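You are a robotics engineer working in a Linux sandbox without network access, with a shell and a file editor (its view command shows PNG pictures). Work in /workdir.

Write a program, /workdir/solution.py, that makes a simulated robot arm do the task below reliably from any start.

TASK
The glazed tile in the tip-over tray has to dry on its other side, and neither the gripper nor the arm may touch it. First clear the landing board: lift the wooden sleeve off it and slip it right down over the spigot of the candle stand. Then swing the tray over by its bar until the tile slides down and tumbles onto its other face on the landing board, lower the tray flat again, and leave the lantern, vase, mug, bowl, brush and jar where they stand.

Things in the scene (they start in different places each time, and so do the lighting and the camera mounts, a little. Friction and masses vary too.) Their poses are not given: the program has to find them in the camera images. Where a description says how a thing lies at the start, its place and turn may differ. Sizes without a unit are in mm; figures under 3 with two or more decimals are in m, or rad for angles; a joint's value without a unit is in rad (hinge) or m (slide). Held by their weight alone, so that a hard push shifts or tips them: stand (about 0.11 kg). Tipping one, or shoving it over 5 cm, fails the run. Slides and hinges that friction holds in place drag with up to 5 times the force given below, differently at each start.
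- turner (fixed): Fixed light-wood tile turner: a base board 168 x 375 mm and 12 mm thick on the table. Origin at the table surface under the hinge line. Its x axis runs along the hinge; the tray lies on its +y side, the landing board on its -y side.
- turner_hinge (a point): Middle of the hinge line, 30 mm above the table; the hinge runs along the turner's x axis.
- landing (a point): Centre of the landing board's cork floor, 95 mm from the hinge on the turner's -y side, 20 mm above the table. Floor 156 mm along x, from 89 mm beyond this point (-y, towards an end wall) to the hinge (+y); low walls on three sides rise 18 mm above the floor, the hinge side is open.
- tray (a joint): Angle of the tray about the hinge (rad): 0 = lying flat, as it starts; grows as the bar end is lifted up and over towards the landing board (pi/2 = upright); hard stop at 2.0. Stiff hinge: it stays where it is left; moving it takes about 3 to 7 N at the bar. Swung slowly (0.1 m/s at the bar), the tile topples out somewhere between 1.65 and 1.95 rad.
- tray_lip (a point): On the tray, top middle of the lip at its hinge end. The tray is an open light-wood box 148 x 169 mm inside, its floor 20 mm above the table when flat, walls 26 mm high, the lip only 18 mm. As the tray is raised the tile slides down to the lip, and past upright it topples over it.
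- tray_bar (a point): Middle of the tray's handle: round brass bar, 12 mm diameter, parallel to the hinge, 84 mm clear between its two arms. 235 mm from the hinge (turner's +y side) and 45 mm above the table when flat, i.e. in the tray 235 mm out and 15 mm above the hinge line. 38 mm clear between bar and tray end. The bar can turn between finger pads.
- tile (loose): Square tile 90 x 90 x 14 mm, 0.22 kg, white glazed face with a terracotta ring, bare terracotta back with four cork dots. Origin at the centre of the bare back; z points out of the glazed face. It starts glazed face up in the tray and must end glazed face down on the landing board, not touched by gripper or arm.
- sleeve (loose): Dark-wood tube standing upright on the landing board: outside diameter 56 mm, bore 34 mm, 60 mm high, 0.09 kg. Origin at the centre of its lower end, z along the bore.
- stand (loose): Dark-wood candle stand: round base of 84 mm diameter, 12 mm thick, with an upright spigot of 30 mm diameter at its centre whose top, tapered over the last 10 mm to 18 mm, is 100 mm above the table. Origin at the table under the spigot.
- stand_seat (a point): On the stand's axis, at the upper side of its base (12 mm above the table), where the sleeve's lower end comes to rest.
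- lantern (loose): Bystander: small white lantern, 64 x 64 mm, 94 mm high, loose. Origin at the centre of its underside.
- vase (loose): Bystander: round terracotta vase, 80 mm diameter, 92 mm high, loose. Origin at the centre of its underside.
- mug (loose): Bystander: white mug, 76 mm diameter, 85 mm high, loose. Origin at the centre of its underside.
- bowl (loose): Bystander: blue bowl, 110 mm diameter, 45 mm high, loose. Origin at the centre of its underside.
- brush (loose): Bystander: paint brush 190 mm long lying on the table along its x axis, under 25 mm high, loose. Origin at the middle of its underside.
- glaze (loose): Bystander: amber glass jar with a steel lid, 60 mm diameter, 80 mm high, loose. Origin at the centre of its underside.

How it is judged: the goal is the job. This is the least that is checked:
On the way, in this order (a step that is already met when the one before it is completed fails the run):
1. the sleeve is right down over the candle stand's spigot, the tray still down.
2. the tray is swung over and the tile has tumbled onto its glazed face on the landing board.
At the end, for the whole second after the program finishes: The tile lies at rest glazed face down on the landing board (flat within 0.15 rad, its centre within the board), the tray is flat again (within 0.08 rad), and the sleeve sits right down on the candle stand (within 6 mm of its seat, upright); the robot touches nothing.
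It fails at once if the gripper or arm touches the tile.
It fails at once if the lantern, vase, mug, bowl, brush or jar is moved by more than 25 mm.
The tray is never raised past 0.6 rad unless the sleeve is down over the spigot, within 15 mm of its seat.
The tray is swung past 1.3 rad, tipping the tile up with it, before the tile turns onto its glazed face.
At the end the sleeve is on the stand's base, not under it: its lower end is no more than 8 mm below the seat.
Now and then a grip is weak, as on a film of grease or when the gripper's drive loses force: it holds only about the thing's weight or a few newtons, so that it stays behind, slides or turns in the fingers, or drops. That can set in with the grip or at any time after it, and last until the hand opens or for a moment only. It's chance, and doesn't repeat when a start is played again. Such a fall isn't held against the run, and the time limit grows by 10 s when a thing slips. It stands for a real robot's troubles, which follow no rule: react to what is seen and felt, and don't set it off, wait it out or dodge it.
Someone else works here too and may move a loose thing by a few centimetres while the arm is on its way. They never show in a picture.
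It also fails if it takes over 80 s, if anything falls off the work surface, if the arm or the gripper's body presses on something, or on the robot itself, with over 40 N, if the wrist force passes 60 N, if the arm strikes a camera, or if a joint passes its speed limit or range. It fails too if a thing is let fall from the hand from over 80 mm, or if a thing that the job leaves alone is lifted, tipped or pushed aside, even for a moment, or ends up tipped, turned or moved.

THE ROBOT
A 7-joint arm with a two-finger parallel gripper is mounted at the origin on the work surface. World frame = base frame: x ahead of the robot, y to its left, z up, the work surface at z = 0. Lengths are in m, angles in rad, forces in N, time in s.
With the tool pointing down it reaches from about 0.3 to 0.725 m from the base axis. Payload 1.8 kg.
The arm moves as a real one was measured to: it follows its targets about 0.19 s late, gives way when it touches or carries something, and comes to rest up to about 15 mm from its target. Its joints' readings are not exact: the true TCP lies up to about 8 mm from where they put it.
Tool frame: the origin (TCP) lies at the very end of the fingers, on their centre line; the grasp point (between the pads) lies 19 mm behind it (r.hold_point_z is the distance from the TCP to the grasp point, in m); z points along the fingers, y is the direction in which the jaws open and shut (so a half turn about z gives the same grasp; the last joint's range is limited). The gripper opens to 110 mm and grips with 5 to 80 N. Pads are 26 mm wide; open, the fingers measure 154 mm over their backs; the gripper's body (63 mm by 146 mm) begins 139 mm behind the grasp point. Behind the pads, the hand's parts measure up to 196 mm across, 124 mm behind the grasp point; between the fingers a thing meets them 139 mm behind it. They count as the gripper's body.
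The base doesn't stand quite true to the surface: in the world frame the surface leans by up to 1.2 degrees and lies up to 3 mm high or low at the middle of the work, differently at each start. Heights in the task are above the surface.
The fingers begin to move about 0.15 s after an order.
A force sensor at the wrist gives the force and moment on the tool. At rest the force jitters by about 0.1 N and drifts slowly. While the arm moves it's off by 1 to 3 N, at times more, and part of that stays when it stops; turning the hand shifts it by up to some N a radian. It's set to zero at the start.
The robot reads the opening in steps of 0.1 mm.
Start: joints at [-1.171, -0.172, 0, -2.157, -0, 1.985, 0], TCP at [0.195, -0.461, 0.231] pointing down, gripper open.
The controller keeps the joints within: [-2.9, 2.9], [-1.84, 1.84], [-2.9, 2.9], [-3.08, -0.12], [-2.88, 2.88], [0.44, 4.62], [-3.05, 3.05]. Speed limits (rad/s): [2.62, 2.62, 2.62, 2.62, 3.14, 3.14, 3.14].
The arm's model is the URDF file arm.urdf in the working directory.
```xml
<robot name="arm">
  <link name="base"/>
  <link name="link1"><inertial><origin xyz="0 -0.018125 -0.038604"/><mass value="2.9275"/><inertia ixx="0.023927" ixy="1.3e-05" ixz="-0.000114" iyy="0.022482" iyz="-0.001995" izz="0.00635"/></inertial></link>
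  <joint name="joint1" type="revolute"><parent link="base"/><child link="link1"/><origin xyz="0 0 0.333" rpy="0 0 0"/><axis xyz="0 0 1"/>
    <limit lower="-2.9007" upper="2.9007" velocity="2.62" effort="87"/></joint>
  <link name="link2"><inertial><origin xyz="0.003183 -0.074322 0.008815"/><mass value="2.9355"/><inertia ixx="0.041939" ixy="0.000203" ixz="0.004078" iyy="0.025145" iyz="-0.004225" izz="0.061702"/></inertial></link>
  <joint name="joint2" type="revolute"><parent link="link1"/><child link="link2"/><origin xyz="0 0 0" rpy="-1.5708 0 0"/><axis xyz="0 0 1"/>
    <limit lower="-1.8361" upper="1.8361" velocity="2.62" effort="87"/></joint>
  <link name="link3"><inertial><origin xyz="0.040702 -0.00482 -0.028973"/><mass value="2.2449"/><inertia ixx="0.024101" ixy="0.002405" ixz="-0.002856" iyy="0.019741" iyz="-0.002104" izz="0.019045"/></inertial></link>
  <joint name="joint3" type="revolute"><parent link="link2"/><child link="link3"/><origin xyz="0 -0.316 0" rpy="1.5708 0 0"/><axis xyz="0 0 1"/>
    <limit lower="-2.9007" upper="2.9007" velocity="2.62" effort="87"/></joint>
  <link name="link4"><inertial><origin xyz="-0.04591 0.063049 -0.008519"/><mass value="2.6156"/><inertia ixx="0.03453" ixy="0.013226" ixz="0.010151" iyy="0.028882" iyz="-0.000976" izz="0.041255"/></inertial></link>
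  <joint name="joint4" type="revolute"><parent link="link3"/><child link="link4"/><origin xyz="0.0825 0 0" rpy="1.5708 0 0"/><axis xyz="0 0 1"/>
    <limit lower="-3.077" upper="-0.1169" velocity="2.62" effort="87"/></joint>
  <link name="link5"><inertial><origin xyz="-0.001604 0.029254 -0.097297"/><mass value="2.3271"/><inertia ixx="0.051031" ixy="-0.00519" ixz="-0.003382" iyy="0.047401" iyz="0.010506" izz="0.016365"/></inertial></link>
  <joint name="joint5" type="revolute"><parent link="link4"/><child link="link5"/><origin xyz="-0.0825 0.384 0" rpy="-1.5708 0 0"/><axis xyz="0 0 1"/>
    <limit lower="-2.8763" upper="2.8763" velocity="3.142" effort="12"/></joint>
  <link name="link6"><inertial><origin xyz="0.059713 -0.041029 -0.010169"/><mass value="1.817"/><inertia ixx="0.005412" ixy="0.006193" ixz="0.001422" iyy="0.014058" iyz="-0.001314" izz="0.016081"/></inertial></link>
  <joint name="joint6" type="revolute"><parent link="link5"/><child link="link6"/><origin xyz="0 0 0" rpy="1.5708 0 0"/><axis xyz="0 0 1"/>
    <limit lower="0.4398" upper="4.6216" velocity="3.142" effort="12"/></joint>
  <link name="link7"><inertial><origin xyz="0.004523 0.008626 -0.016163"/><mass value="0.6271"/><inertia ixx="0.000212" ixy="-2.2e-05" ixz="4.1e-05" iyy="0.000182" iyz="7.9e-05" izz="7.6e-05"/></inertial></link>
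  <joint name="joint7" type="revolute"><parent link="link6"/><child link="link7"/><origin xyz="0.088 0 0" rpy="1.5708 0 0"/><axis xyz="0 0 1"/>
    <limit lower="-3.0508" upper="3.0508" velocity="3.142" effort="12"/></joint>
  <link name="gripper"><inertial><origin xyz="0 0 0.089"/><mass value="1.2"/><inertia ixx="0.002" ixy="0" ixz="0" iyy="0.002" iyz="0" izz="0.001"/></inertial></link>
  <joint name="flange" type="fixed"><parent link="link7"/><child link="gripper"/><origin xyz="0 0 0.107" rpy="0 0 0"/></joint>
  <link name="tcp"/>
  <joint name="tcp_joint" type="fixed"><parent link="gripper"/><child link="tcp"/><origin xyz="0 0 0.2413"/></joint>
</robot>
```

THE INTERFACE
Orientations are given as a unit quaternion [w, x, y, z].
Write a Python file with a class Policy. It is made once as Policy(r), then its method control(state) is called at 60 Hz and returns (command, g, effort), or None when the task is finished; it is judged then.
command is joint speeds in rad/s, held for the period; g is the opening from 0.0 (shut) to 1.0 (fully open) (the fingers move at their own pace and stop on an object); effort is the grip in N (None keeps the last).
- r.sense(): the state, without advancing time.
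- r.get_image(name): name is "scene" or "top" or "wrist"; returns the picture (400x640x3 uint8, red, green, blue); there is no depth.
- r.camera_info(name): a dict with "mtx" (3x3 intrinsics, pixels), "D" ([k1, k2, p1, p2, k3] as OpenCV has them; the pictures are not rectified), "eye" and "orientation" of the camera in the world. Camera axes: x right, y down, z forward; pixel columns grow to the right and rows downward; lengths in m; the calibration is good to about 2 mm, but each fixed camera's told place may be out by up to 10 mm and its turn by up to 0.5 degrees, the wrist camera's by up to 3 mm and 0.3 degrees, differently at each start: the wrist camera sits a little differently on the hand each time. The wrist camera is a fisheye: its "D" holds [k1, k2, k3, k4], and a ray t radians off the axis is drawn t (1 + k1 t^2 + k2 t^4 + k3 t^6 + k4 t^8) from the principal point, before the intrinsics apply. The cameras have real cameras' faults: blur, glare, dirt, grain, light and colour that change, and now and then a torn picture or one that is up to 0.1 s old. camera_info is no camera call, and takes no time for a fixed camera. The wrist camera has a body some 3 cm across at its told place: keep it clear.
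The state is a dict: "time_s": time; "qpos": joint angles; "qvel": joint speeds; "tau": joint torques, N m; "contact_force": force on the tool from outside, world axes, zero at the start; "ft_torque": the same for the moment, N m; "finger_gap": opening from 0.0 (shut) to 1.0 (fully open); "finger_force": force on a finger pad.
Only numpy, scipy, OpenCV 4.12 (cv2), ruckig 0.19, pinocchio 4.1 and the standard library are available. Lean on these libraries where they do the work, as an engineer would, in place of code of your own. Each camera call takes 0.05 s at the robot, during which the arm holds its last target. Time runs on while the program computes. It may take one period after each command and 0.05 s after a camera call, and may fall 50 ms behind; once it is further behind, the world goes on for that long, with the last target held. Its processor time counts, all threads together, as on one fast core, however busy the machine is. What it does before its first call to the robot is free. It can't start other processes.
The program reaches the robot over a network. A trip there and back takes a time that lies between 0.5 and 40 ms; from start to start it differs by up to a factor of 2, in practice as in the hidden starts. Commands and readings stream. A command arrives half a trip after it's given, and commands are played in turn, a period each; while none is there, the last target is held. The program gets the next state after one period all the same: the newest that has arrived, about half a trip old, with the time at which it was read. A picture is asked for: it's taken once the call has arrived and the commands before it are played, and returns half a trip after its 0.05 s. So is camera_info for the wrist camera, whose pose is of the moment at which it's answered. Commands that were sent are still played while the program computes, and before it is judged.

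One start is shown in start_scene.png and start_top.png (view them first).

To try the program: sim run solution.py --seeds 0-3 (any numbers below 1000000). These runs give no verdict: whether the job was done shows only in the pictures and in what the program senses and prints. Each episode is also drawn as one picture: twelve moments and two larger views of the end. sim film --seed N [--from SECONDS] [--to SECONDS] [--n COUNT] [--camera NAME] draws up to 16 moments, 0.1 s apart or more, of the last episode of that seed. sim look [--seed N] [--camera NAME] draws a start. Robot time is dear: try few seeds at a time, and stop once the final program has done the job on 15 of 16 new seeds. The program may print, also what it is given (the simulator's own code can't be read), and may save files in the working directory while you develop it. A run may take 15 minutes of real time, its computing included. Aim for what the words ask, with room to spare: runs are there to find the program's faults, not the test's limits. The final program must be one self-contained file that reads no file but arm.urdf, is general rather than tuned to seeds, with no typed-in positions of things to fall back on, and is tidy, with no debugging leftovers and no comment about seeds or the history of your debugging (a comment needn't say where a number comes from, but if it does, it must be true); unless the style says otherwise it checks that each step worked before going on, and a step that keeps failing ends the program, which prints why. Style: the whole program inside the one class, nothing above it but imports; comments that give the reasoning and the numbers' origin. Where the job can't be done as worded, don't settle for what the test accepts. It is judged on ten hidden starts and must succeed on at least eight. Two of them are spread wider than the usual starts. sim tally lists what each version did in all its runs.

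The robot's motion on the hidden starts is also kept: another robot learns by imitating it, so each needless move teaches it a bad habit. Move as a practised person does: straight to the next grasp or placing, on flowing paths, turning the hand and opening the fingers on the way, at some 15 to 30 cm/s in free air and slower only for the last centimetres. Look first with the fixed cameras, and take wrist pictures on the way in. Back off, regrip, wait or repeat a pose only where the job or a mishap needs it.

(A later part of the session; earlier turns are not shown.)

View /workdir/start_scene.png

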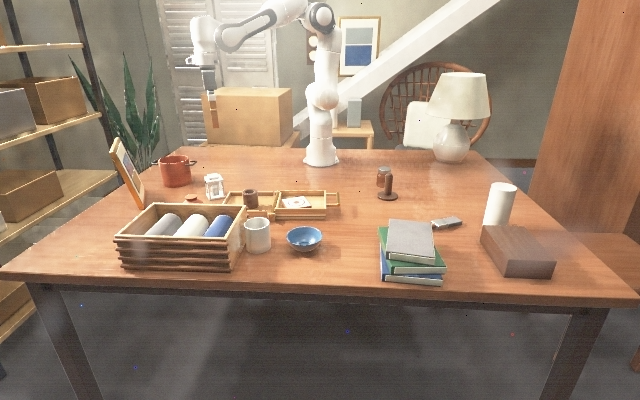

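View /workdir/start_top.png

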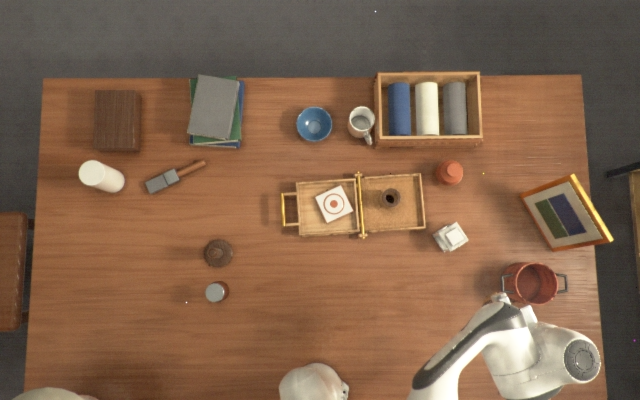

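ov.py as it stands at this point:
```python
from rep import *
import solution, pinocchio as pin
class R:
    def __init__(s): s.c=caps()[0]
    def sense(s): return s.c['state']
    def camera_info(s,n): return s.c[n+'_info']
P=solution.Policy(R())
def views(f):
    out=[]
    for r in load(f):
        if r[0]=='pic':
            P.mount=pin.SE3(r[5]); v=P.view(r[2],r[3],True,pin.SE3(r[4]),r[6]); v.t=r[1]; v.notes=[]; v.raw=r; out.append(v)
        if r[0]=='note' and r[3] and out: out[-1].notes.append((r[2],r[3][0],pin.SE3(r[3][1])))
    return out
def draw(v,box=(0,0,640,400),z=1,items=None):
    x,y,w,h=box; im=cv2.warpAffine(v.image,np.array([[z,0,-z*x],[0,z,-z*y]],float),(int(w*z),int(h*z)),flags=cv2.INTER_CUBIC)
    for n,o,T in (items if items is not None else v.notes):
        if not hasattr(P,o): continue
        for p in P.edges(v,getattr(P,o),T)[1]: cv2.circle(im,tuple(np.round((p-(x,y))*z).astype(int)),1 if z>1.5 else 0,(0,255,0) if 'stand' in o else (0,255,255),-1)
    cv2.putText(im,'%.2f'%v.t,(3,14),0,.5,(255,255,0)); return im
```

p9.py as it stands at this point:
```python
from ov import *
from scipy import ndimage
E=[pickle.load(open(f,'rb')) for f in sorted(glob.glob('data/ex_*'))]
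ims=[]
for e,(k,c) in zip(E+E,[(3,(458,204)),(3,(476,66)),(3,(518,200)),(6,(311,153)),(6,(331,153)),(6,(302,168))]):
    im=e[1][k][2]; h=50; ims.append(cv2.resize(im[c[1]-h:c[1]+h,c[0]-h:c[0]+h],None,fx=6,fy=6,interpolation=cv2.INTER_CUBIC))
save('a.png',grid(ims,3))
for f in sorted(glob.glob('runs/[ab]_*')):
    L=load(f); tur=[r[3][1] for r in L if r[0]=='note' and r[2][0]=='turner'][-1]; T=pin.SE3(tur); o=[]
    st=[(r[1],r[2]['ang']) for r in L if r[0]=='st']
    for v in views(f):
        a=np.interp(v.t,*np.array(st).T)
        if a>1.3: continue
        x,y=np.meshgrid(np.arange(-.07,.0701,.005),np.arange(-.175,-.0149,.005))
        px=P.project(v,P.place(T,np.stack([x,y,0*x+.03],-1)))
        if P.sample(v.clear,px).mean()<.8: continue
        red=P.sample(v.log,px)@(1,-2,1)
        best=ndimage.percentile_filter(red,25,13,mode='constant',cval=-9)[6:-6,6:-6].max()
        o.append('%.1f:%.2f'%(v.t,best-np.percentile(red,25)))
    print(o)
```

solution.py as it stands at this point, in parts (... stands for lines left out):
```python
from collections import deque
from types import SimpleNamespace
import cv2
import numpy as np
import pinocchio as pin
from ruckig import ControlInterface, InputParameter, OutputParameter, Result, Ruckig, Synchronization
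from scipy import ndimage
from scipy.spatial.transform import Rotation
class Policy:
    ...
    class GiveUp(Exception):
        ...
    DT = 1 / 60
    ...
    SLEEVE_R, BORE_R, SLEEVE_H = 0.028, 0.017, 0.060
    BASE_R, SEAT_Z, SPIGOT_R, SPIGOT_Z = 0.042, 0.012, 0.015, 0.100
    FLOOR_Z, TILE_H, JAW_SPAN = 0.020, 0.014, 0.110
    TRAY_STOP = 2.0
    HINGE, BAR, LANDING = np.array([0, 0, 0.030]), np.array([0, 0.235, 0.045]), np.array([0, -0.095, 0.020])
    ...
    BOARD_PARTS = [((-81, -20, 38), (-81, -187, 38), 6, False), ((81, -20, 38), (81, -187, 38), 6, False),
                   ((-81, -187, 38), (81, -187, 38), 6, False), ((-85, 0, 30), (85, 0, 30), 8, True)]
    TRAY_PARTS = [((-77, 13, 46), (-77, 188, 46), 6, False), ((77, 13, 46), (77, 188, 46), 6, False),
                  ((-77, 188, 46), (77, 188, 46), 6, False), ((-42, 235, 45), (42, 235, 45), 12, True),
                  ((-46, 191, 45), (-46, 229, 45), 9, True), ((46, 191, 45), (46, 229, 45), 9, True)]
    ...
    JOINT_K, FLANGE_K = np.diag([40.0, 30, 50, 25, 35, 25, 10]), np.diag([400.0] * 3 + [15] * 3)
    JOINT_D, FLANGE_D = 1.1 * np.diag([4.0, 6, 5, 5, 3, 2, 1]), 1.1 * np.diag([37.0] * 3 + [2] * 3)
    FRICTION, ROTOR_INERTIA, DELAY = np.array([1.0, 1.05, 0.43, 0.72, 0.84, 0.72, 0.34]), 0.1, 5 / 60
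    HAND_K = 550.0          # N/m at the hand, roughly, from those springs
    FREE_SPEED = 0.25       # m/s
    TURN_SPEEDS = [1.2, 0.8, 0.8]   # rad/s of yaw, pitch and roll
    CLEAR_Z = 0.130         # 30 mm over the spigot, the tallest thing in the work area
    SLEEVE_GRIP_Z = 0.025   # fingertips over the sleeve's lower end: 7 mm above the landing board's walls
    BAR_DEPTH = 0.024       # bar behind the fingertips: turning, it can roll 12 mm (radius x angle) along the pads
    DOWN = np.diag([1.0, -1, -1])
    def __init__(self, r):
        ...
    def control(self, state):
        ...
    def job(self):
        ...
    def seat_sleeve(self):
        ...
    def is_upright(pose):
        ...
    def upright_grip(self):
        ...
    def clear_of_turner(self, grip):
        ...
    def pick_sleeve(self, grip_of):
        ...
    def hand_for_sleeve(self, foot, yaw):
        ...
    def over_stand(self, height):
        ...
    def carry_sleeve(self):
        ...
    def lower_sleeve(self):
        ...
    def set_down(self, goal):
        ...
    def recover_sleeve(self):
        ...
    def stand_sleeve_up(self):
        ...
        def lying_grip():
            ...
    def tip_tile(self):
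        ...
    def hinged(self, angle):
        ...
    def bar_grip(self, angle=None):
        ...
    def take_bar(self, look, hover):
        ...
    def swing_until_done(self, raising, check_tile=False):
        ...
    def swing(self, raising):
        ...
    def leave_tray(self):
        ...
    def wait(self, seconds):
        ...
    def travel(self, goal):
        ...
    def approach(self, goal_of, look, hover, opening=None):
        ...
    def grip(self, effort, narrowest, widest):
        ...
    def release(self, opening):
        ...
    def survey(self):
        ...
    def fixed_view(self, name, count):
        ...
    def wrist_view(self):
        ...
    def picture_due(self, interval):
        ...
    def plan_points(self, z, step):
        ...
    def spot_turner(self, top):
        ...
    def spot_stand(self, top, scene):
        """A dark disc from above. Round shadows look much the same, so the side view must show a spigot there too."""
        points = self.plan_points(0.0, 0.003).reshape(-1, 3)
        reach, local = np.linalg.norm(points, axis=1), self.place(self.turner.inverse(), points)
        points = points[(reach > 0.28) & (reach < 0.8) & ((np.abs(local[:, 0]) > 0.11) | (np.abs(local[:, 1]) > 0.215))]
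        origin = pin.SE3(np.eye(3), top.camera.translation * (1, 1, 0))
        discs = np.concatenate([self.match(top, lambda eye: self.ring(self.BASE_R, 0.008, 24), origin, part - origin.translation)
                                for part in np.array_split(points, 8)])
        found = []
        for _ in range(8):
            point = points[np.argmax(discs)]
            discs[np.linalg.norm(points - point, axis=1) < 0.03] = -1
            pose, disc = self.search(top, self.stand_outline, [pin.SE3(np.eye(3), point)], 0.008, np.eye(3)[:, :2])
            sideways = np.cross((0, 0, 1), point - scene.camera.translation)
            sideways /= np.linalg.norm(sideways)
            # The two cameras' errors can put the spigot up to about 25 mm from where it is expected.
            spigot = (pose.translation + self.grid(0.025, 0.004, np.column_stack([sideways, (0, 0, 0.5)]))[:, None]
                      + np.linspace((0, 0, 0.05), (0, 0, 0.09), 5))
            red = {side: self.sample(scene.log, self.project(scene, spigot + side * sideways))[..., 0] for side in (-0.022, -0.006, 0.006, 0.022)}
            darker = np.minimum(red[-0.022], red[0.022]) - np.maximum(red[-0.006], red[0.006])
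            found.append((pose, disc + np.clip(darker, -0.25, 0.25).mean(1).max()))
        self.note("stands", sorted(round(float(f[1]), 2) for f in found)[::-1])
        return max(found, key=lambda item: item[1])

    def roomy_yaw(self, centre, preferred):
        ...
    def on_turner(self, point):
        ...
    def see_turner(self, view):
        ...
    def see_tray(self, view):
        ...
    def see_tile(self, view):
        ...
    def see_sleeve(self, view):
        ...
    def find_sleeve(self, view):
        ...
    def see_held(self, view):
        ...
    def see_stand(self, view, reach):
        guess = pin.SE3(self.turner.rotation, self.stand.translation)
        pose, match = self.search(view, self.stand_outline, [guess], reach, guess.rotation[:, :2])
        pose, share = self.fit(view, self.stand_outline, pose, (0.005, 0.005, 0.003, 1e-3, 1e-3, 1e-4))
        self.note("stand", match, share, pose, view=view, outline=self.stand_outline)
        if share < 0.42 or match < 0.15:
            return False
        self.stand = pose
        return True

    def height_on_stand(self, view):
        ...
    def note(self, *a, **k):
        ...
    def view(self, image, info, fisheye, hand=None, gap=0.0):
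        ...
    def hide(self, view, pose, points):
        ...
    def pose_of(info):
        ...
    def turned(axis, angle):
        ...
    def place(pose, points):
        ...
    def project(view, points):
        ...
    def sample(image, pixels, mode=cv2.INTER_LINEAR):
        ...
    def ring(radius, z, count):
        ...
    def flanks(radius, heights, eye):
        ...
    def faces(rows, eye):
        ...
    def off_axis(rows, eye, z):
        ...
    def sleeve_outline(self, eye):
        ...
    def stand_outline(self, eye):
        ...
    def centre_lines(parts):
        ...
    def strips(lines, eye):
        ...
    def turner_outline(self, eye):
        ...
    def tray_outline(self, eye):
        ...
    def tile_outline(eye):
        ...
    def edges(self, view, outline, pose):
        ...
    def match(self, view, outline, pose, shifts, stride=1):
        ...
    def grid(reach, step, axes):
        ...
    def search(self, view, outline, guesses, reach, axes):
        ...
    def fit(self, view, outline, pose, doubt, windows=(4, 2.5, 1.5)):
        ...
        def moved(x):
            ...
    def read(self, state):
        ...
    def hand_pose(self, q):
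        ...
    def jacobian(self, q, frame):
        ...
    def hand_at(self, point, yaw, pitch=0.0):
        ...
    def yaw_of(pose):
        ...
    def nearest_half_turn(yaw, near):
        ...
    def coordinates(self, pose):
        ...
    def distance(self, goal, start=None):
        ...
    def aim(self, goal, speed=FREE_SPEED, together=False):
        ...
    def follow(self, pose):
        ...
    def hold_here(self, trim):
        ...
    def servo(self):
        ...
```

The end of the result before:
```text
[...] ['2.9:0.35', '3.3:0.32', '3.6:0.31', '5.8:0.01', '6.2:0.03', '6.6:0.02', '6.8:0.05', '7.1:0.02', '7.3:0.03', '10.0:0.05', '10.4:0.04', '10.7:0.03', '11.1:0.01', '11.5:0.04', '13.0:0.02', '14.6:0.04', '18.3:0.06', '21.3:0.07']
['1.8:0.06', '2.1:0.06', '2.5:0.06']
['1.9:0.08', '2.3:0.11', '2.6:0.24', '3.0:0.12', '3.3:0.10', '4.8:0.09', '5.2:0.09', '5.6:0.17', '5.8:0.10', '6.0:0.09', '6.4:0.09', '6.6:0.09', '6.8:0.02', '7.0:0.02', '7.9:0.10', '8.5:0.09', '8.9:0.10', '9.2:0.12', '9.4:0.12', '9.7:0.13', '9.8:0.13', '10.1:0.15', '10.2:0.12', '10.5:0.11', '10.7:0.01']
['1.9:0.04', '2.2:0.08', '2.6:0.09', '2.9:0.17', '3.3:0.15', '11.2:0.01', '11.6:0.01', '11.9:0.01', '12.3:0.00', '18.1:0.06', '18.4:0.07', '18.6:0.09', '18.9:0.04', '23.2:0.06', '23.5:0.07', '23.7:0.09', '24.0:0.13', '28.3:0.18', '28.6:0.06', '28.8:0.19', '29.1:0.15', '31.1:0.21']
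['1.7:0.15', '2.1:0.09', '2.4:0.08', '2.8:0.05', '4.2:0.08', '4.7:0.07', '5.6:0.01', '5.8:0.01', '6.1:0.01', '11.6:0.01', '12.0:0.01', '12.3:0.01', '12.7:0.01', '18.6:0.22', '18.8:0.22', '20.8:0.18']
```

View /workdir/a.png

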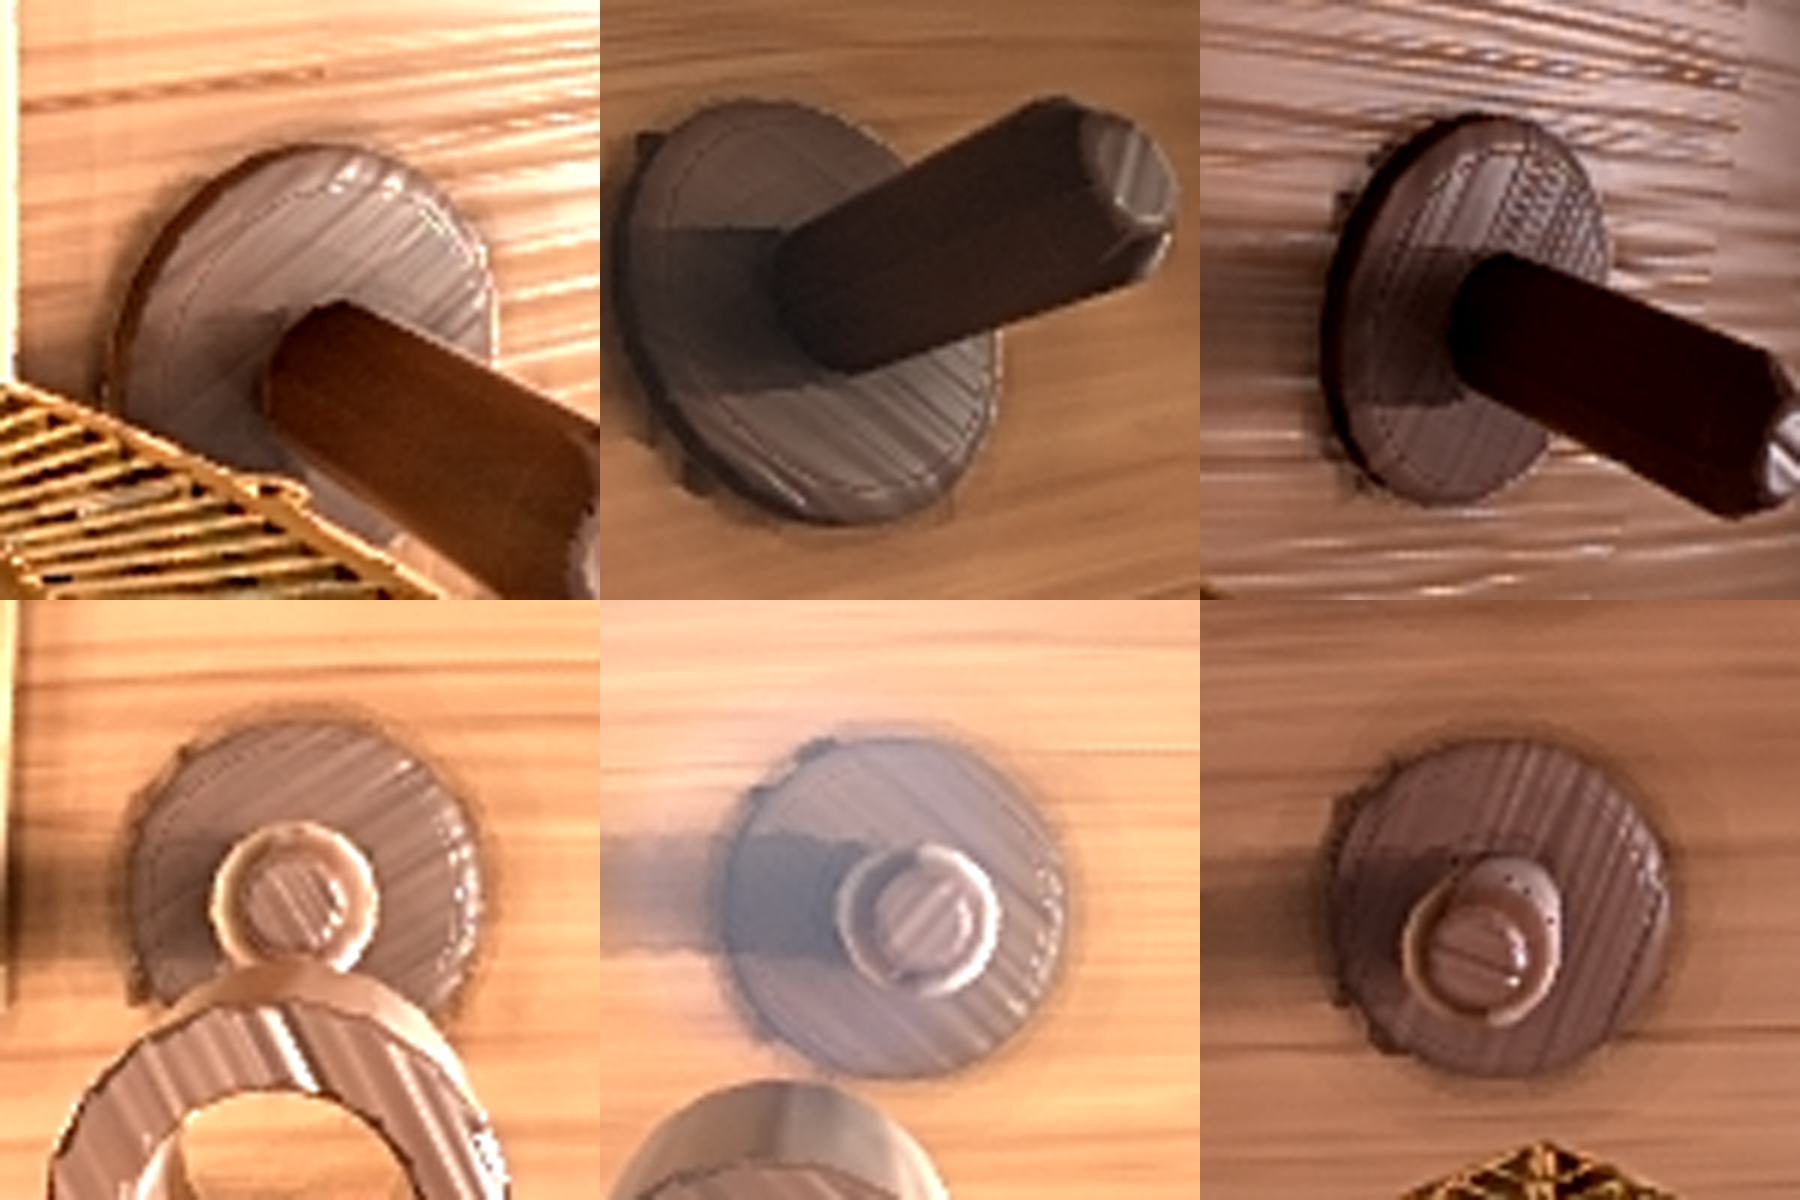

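```bash
cd /workdir; cat > p10.py <<'E'
from ov import *
from scipy import ndimage
import copy
def tinted(v,w):
    u=copy.copy(v); g=cv2.transform(v.log,np.array([w])); u.log=cv2.merge([g,g,g*0]); g=cv2.GaussianBlur(g,(0,0),1.)
    u.slope=cv2.merge([cv2.Sobel(g,-1,1,0,scale=1/8),cv2.Sobel(g,-1,0,1,scale=1/8)]); return u
ims=[];mp=[]
for f in sorted(glob.glob('runs/[ab]_*')):
    L=load(f); V=views(f); print(f)
    held=[v.hand.inverse()*n[2] for v in V for n in v.notes if n[0][0]=='held'][1]
    z=np.median([n[2].translation[2] for v in V for n in v.notes if n[0][0]=='stand'][:2]);k=0
    for v in V:
        for n in v.notes:
            if n[0][0]=='stand' and v.t<8:
                P.hide(v,v.hand*held,np.vstack([P.ring(.031,zz,16)[:,:3] for zz in(-.03,.03)])); o=''
                for w,R in (((.5,.5,0),.042),((1,0,-.6),.042),((1,0,-.6),.041),((1,0,-.9),.041)):
                    P.BASE_R=R;u=tinted(v,w);g=n[2].copy();g.translation[2]=z
                    T,m=P.search(u,P.stand_outline,[g],.07,g.rotation[:,:2]);T,q=P.fit(u,P.stand_outline,T,(.005,.005,.001,1e-3,1e-3,1e-4),(3,2,1.5))
                    o+=' | %s %.2f %.2f'%(T.translation*1e3,m,q)
                    if w[2]==-.6 and R<.042: im=draw(v,(245,125,130,110),3,[(0,'stand_outline',T)])
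                print('%.2f'%v.t,o); k+=1
                if k in(3,4,5): ims.append(im)
    tur=[r[3][1] for r in L if r[0]=='note' and r[2][0]=='turner'][-1]; T=pin.SE3(tur); o=[]
    st=[(r[1],r[2]['ang']) for r in L if r[0]=='st']
    for v in V:
        a=np.interp(v.t,*np.array(st).T)
        if a>1.3 or v.t<11.5 or v.t>25: continue
        x,y=np.meshgrid(np.arange(-.07,.0701,.005),np.arange(-.175,-.0149,.005))
        px=P.project(v,P.place(T,np.stack([x,y,0*x+.03],-1)))
        if P.sample(v.clear,px).mean()<.8: continue
        c=P.sample(v.image,px).astype('f4'); hue=(c[...,0]-c[...,1])/(c[...,0]-c[...,2]+10)
        best=ndimage.percentile_filter(hue,25,13,mode='constant',cval=-9)[6:-6,6:-6].max()
        o.append('%.1f:%.2f'%(v.t,best-np.percentile(hue,25))); mp.append(cv2.resize(np.hstack([c,np.repeat((hue[...,None]*255).clip(0,255),3,2)]).astype('u1'),None,fx=4,fy=4))
    print(o)
save('a.png',grid(ims,4));save('b.png',grid(mp,7))
E
python p10.py
```

View /workdir/a.png

View /workdir/b.png

```text
runs/a_1799218507426157633.pkl
6.65  | [ 503.4 -475.     3.3] 0.41 0.51 | [ 501.4 -475.6    3.1] 0.43 0.60 | [ 501.  -475.5    3.7] 0.42 0.54 | [ 500.2 -476.6    3.5] 0.32 0.54
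7.07  | [ 505.2 -475.5    3.2] 0.40 0.53 | [ 500.6 -474.1    3.9] 0.36 0.49 | [ 499.3 -474.2    3.3] 0.32 0.47 | [ 498.5 -476.1    2.5] 0.24 0.55
7.47  | [ 505.4 -475.3    3.7] 0.35 0.58 | [ 503.3 -476.6    3.7] 0.41 0.42 | [ 504.1 -475.8    3.9] 0.38 0.48 | [ 504.8 -475.7    2.7] 0.26 0.49
7.75  | [ 504.1 -476.2    3.5] 0.53 0.58 | [ 501.9 -474.6    3.2] 0.45 0.61 | [ 502.9 -475.3    3.4] 0.44 0.61 | [ 496.  -473.4    2.8] 0.27 0.74
7.95  | [ 503.2 -476.9    3.4] 0.53 0.76 | [ 501.6 -474.8    2.8] 0.47 0.75 | [ 503.1 -475.1    3.3] 0.46 0.69 | [ 502.4 -475.3    3.2] 0.29 0.64
['13.7:0.01', '14.0:0.01', '14.4:0.01', '14.7:0.01', '15.1:0.01', '16.7:0.01', '21.8:0.18', '24.9:0.18']
runs/a_1799218507613004577.pkl
6.18  | [410.3 306.6   1.9] 0.16 0.62 | [409.8 306.8   1.8] 0.18 0.59 | [411.  305.8   1.8] 0.19 0.62 | [401.4 317.    1.8] 0.16 0.00
6.59  | [410.  311.1   1.9] 0.32 0.61 | [409.8 309.3   1.8] 0.28 0.56 | [411.4 308.9   1.8] 0.28 0.72 | [408.7 310.4   1.8] 0.26 0.71
6.84  | [411.9 308.9   2.2] 0.31 0.54 | [410.2 310.3   2. ] 0.35 0.66 | [412.1 309.1   2. ] 0.34 0.44 | [409.4 309.3   1.8] 0.37 0.71
7.06  | [411.  307.7   1.8] 0.30 0.60 | [410.  310.2   1.8] 0.31 0.65 | [411.2 309.3   1.9] 0.31 0.53 | [409.5 309.7   1.8] 0.34 0.74
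7.26  | [410.7 308.6   1.9] 0.31 0.57 | [410.5 310.    1.9] 0.32 0.63 | [411.6 308.9   1.9] 0.33 0.51 | [409.6 309.4   1.8] 0.34 0.71
['13.0:0.09', '14.6:0.00', '18.3:0.20', '21.3:0.23']
runs/b_1799218952956739879.pkl
4.69  | [ 527.9 -417.7   -4.4] 0.52 0.70 | [ 527.3 -418.3   -4.1] 0.41 0.50 | [ 528.  -417.6   -4. ] 0.40 0.53 | [ 547.7 -438.9   -3.7] 0.14 0.29
5.09  | [ 528.1 -416.9   -4.5] 0.49 0.65 | [ 526.6 -418.2   -3.8] 0.40 0.49 | [ 526.6 -417.1   -3.4] 0.38 0.51 | [ 529.8 -417.7   -3.7] 0.09 0.39
5.51  | [ 528.5 -418.9   -3. ] 0.42 0.56 | [ 526.4 -418.5   -3.8] 0.37 0.42 | [ 527.6 -418.    -3.7] 0.35 0.40 | [ 529.4 -414.6   -4.2] 0.25 0.53
5.76  | [ 530.3 -418.8   -3.1] 0.52 0.64 | [ 528.5 -418.8   -4. ] 0.42 0.53 | [ 528.6 -419.7   -3.9] 0.41 0.55 | [ 526.6 -417.9   -3.5] 0.26 0.84
5.96  | [ 526.9 -420.5   -3.6] 0.52 0.78 | [ 526.3 -418.3   -4.1] 0.45 0.75 | [ 527.5 -419.1   -3.8] 0.44 0.81 | [ 526.1 -418.5   -3.4] 0.30 0.78
[]
runs/b_1799218952977717957.pkl
4.77  | [ 530.3 -362.8    1.5] 0.31 0.49 | [ 528.6 -366.6    1. ] 0.28 0.51 | [ 529.4 -365.7    1.8] 0.29 0.62 | [ 528.7 -366.1    0.7] 0.30 0.55
5.18  | [ 530.6 -362.     2. ] 0.26 0.52 | [ 529.6 -365.5    1.5] 0.27 0.57 | [ 530.4 -365.6    2.3] 0.27 0.55 | [ 529.2 -366.1    1.1] 0.30 0.55
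5.58  | [ 531.5 -358.9    1.4] 0.25 0.64 | [ 530.6 -364.8    1.8] 0.29 0.67 | [ 531.6 -365.6    2. ] 0.30 0.57 | [ 530.2 -365.7    1.9] 0.36 0.66
5.80  | [ 532.4 -368.     1.8] 0.37 0.72 | [ 530.  -364.7    1.7] 0.46 0.93 | [ 530.9 -365.6    1.9] 0.46 0.83 | [ 529.8 -365.5    1.8] 0.45 0.90
6.00  | [ 531.5 -360.6    1.7] 0.35 0.79 | [ 529.7 -364.4    2. ] 0.48 0.91 | [ 530.7 -365.5    2.1] 0.48 0.72 | [ 529.7 -364.9    2.2] 0.49 0.88
6.37  | [ 533.7 -366.6    2.1] 0.38 0.64 | [ 529.7 -364.5    1.6] 0.47 0.94 | [ 530.9 -365.1    1.8] 0.46 0.84 | [ 529.6 -364.7    1.9] 0.45 0.90
6.57  | [ 531.6 -360.5    2.1] 0.31 0.71 | [ 529.2 -364.6    1.9] 0.48 0.94 | [ 530.2 -365.5    2.2] 0.47 0.82 | [ 529.5 -365.2    2.4] 0.47 0.97
6.78  | [ 531.1 -360.3    1.8] 0.34 0.74 | [ 530.1 -364.9    1.8] 0.46 0.84 | [ 531.3 -365.8    2. ] 0.47 0.82 | [ 529.6 -365.6    2.1] 0.45 0.78
6.99  | [ 531.2 -364.7    2.1] 0.38 0.51 | [ 528.9 -364.6    1.7] 0.48 0.94 | [ 530.  -365.5    2.1] 0.48 0.88 | [ 529.2 -365.2    2. ] 0.48 0.88
[]
runs/b_1799218954646606374.pkl
5.12  | [ 586.7 -364.7    4. ] 0.46 0.61 | [ 587.4 -365.5    3.5] 0.46 0.70 | [ 587.2 -364.6    5.3] 0.47 0.68 | [ 588.  -365.8    4.2] 0.38 0.54
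5.53  | [ 603.6 -376.6    5.1] 0.43 0.49 | [ 604.  -375.4    5.2] 0.39 0.52 | [ 603.5 -374.2    5.7] 0.38 0.33 | [ 604.4 -375.3    5.5] 0.35 0.44
5.95  | [ 603.9 -374.9    4.7] 0.29 0.35 | [ 604.9 -378.1    4.8] 0.33 0.58 | [ 605.  -379.3    5.3] 0.33 0.53 | [ 605.2 -378.4    5.1] 0.28 0.53
6.15  | [ 604.1 -378.5    4.8] 0.43 0.58 | [ 604.4 -378.3    4.7] 0.49 0.86 | [ 605.4 -379.6    4.9] 0.48 0.83 | [ 605.5 -378.7    4.9] 0.47 0.89
6.37  | [ 604.6 -376.3    4.8] 0.40 0.60 | [ 604.6 -377.6    5. ] 0.49 0.89 | [ 605.6 -378.1    5. ] 0.48 0.58 | [ 606.1 -378.8    5. ] 0.47 0.94
['11.6:0.01', '11.9:0.01', '12.3:0.01', '18.1:0.08', '18.4:0.08', '18.6:0.12', '18.9:0.07', '23.2:0.08', '23.5:0.08', '23.7:0.11', '24.0:0.14']
runs/b_1799218955193347755.pkl
4.73  | [ 470.1 -389.1   -3.6] 0.34 0.58 | [ 468.2 -393.6   -4.3] 0.27 0.56 | [ 469.2 -393.    -3.9] 0.28 0.67 | [ 468.6 -393.7   -4.8] 0.19 0.54
5.14  | [ 469.  -384.7   -3.6] 0.24 0.40 | [ 469.8 -389.    -3.4] 0.27 0.36 | [ 470.4 -388.8   -3.3] 0.26 0.28 | [ 468.5 -390.    -3.5] 0.22 0.39
5.56  | [ 471.5 -390.5   -3.2] 0.25 0.37 | [ 469.1 -389.2   -3.5] 0.34 0.57 | [ 469.6 -390.5   -3.5] 0.34 0.57 | [ 468.1 -390.9   -3.6] 0.42 0.70
5.76  | [ 471.4 -391.9   -3.4] 0.32 0.71 | [ 468.8 -388.9   -3.6] 0.46 0.78 | [ 470.  -389.4   -3.2] 0.46 0.84 | [ 468.9 -389.1   -3.4] 0.46 0.84
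6.12  | [ 472.7 -389.6   -3.1] 0.34 0.34 | [ 468.4 -388.8   -3.5] 0.42 0.80 | [ 469.9 -389.3   -3.4] 0.42 0.72 | [ 468.1 -389.2   -3.3] 0.44 0.86
['11.6:0.01', '12.0:0.01', '12.3:0.01', '12.7:0.01', '18.6:0.13', '18.8:0.14', '20.8:0.16']
/workdir/p10.py:31: RuntimeWarning: divide by zero encountered in divide
  c=P.sample(v.image,px).astype('f4'); hue=(c[...,0]-c[...,1])/(c[...,0]-c[...,2]+10)
```

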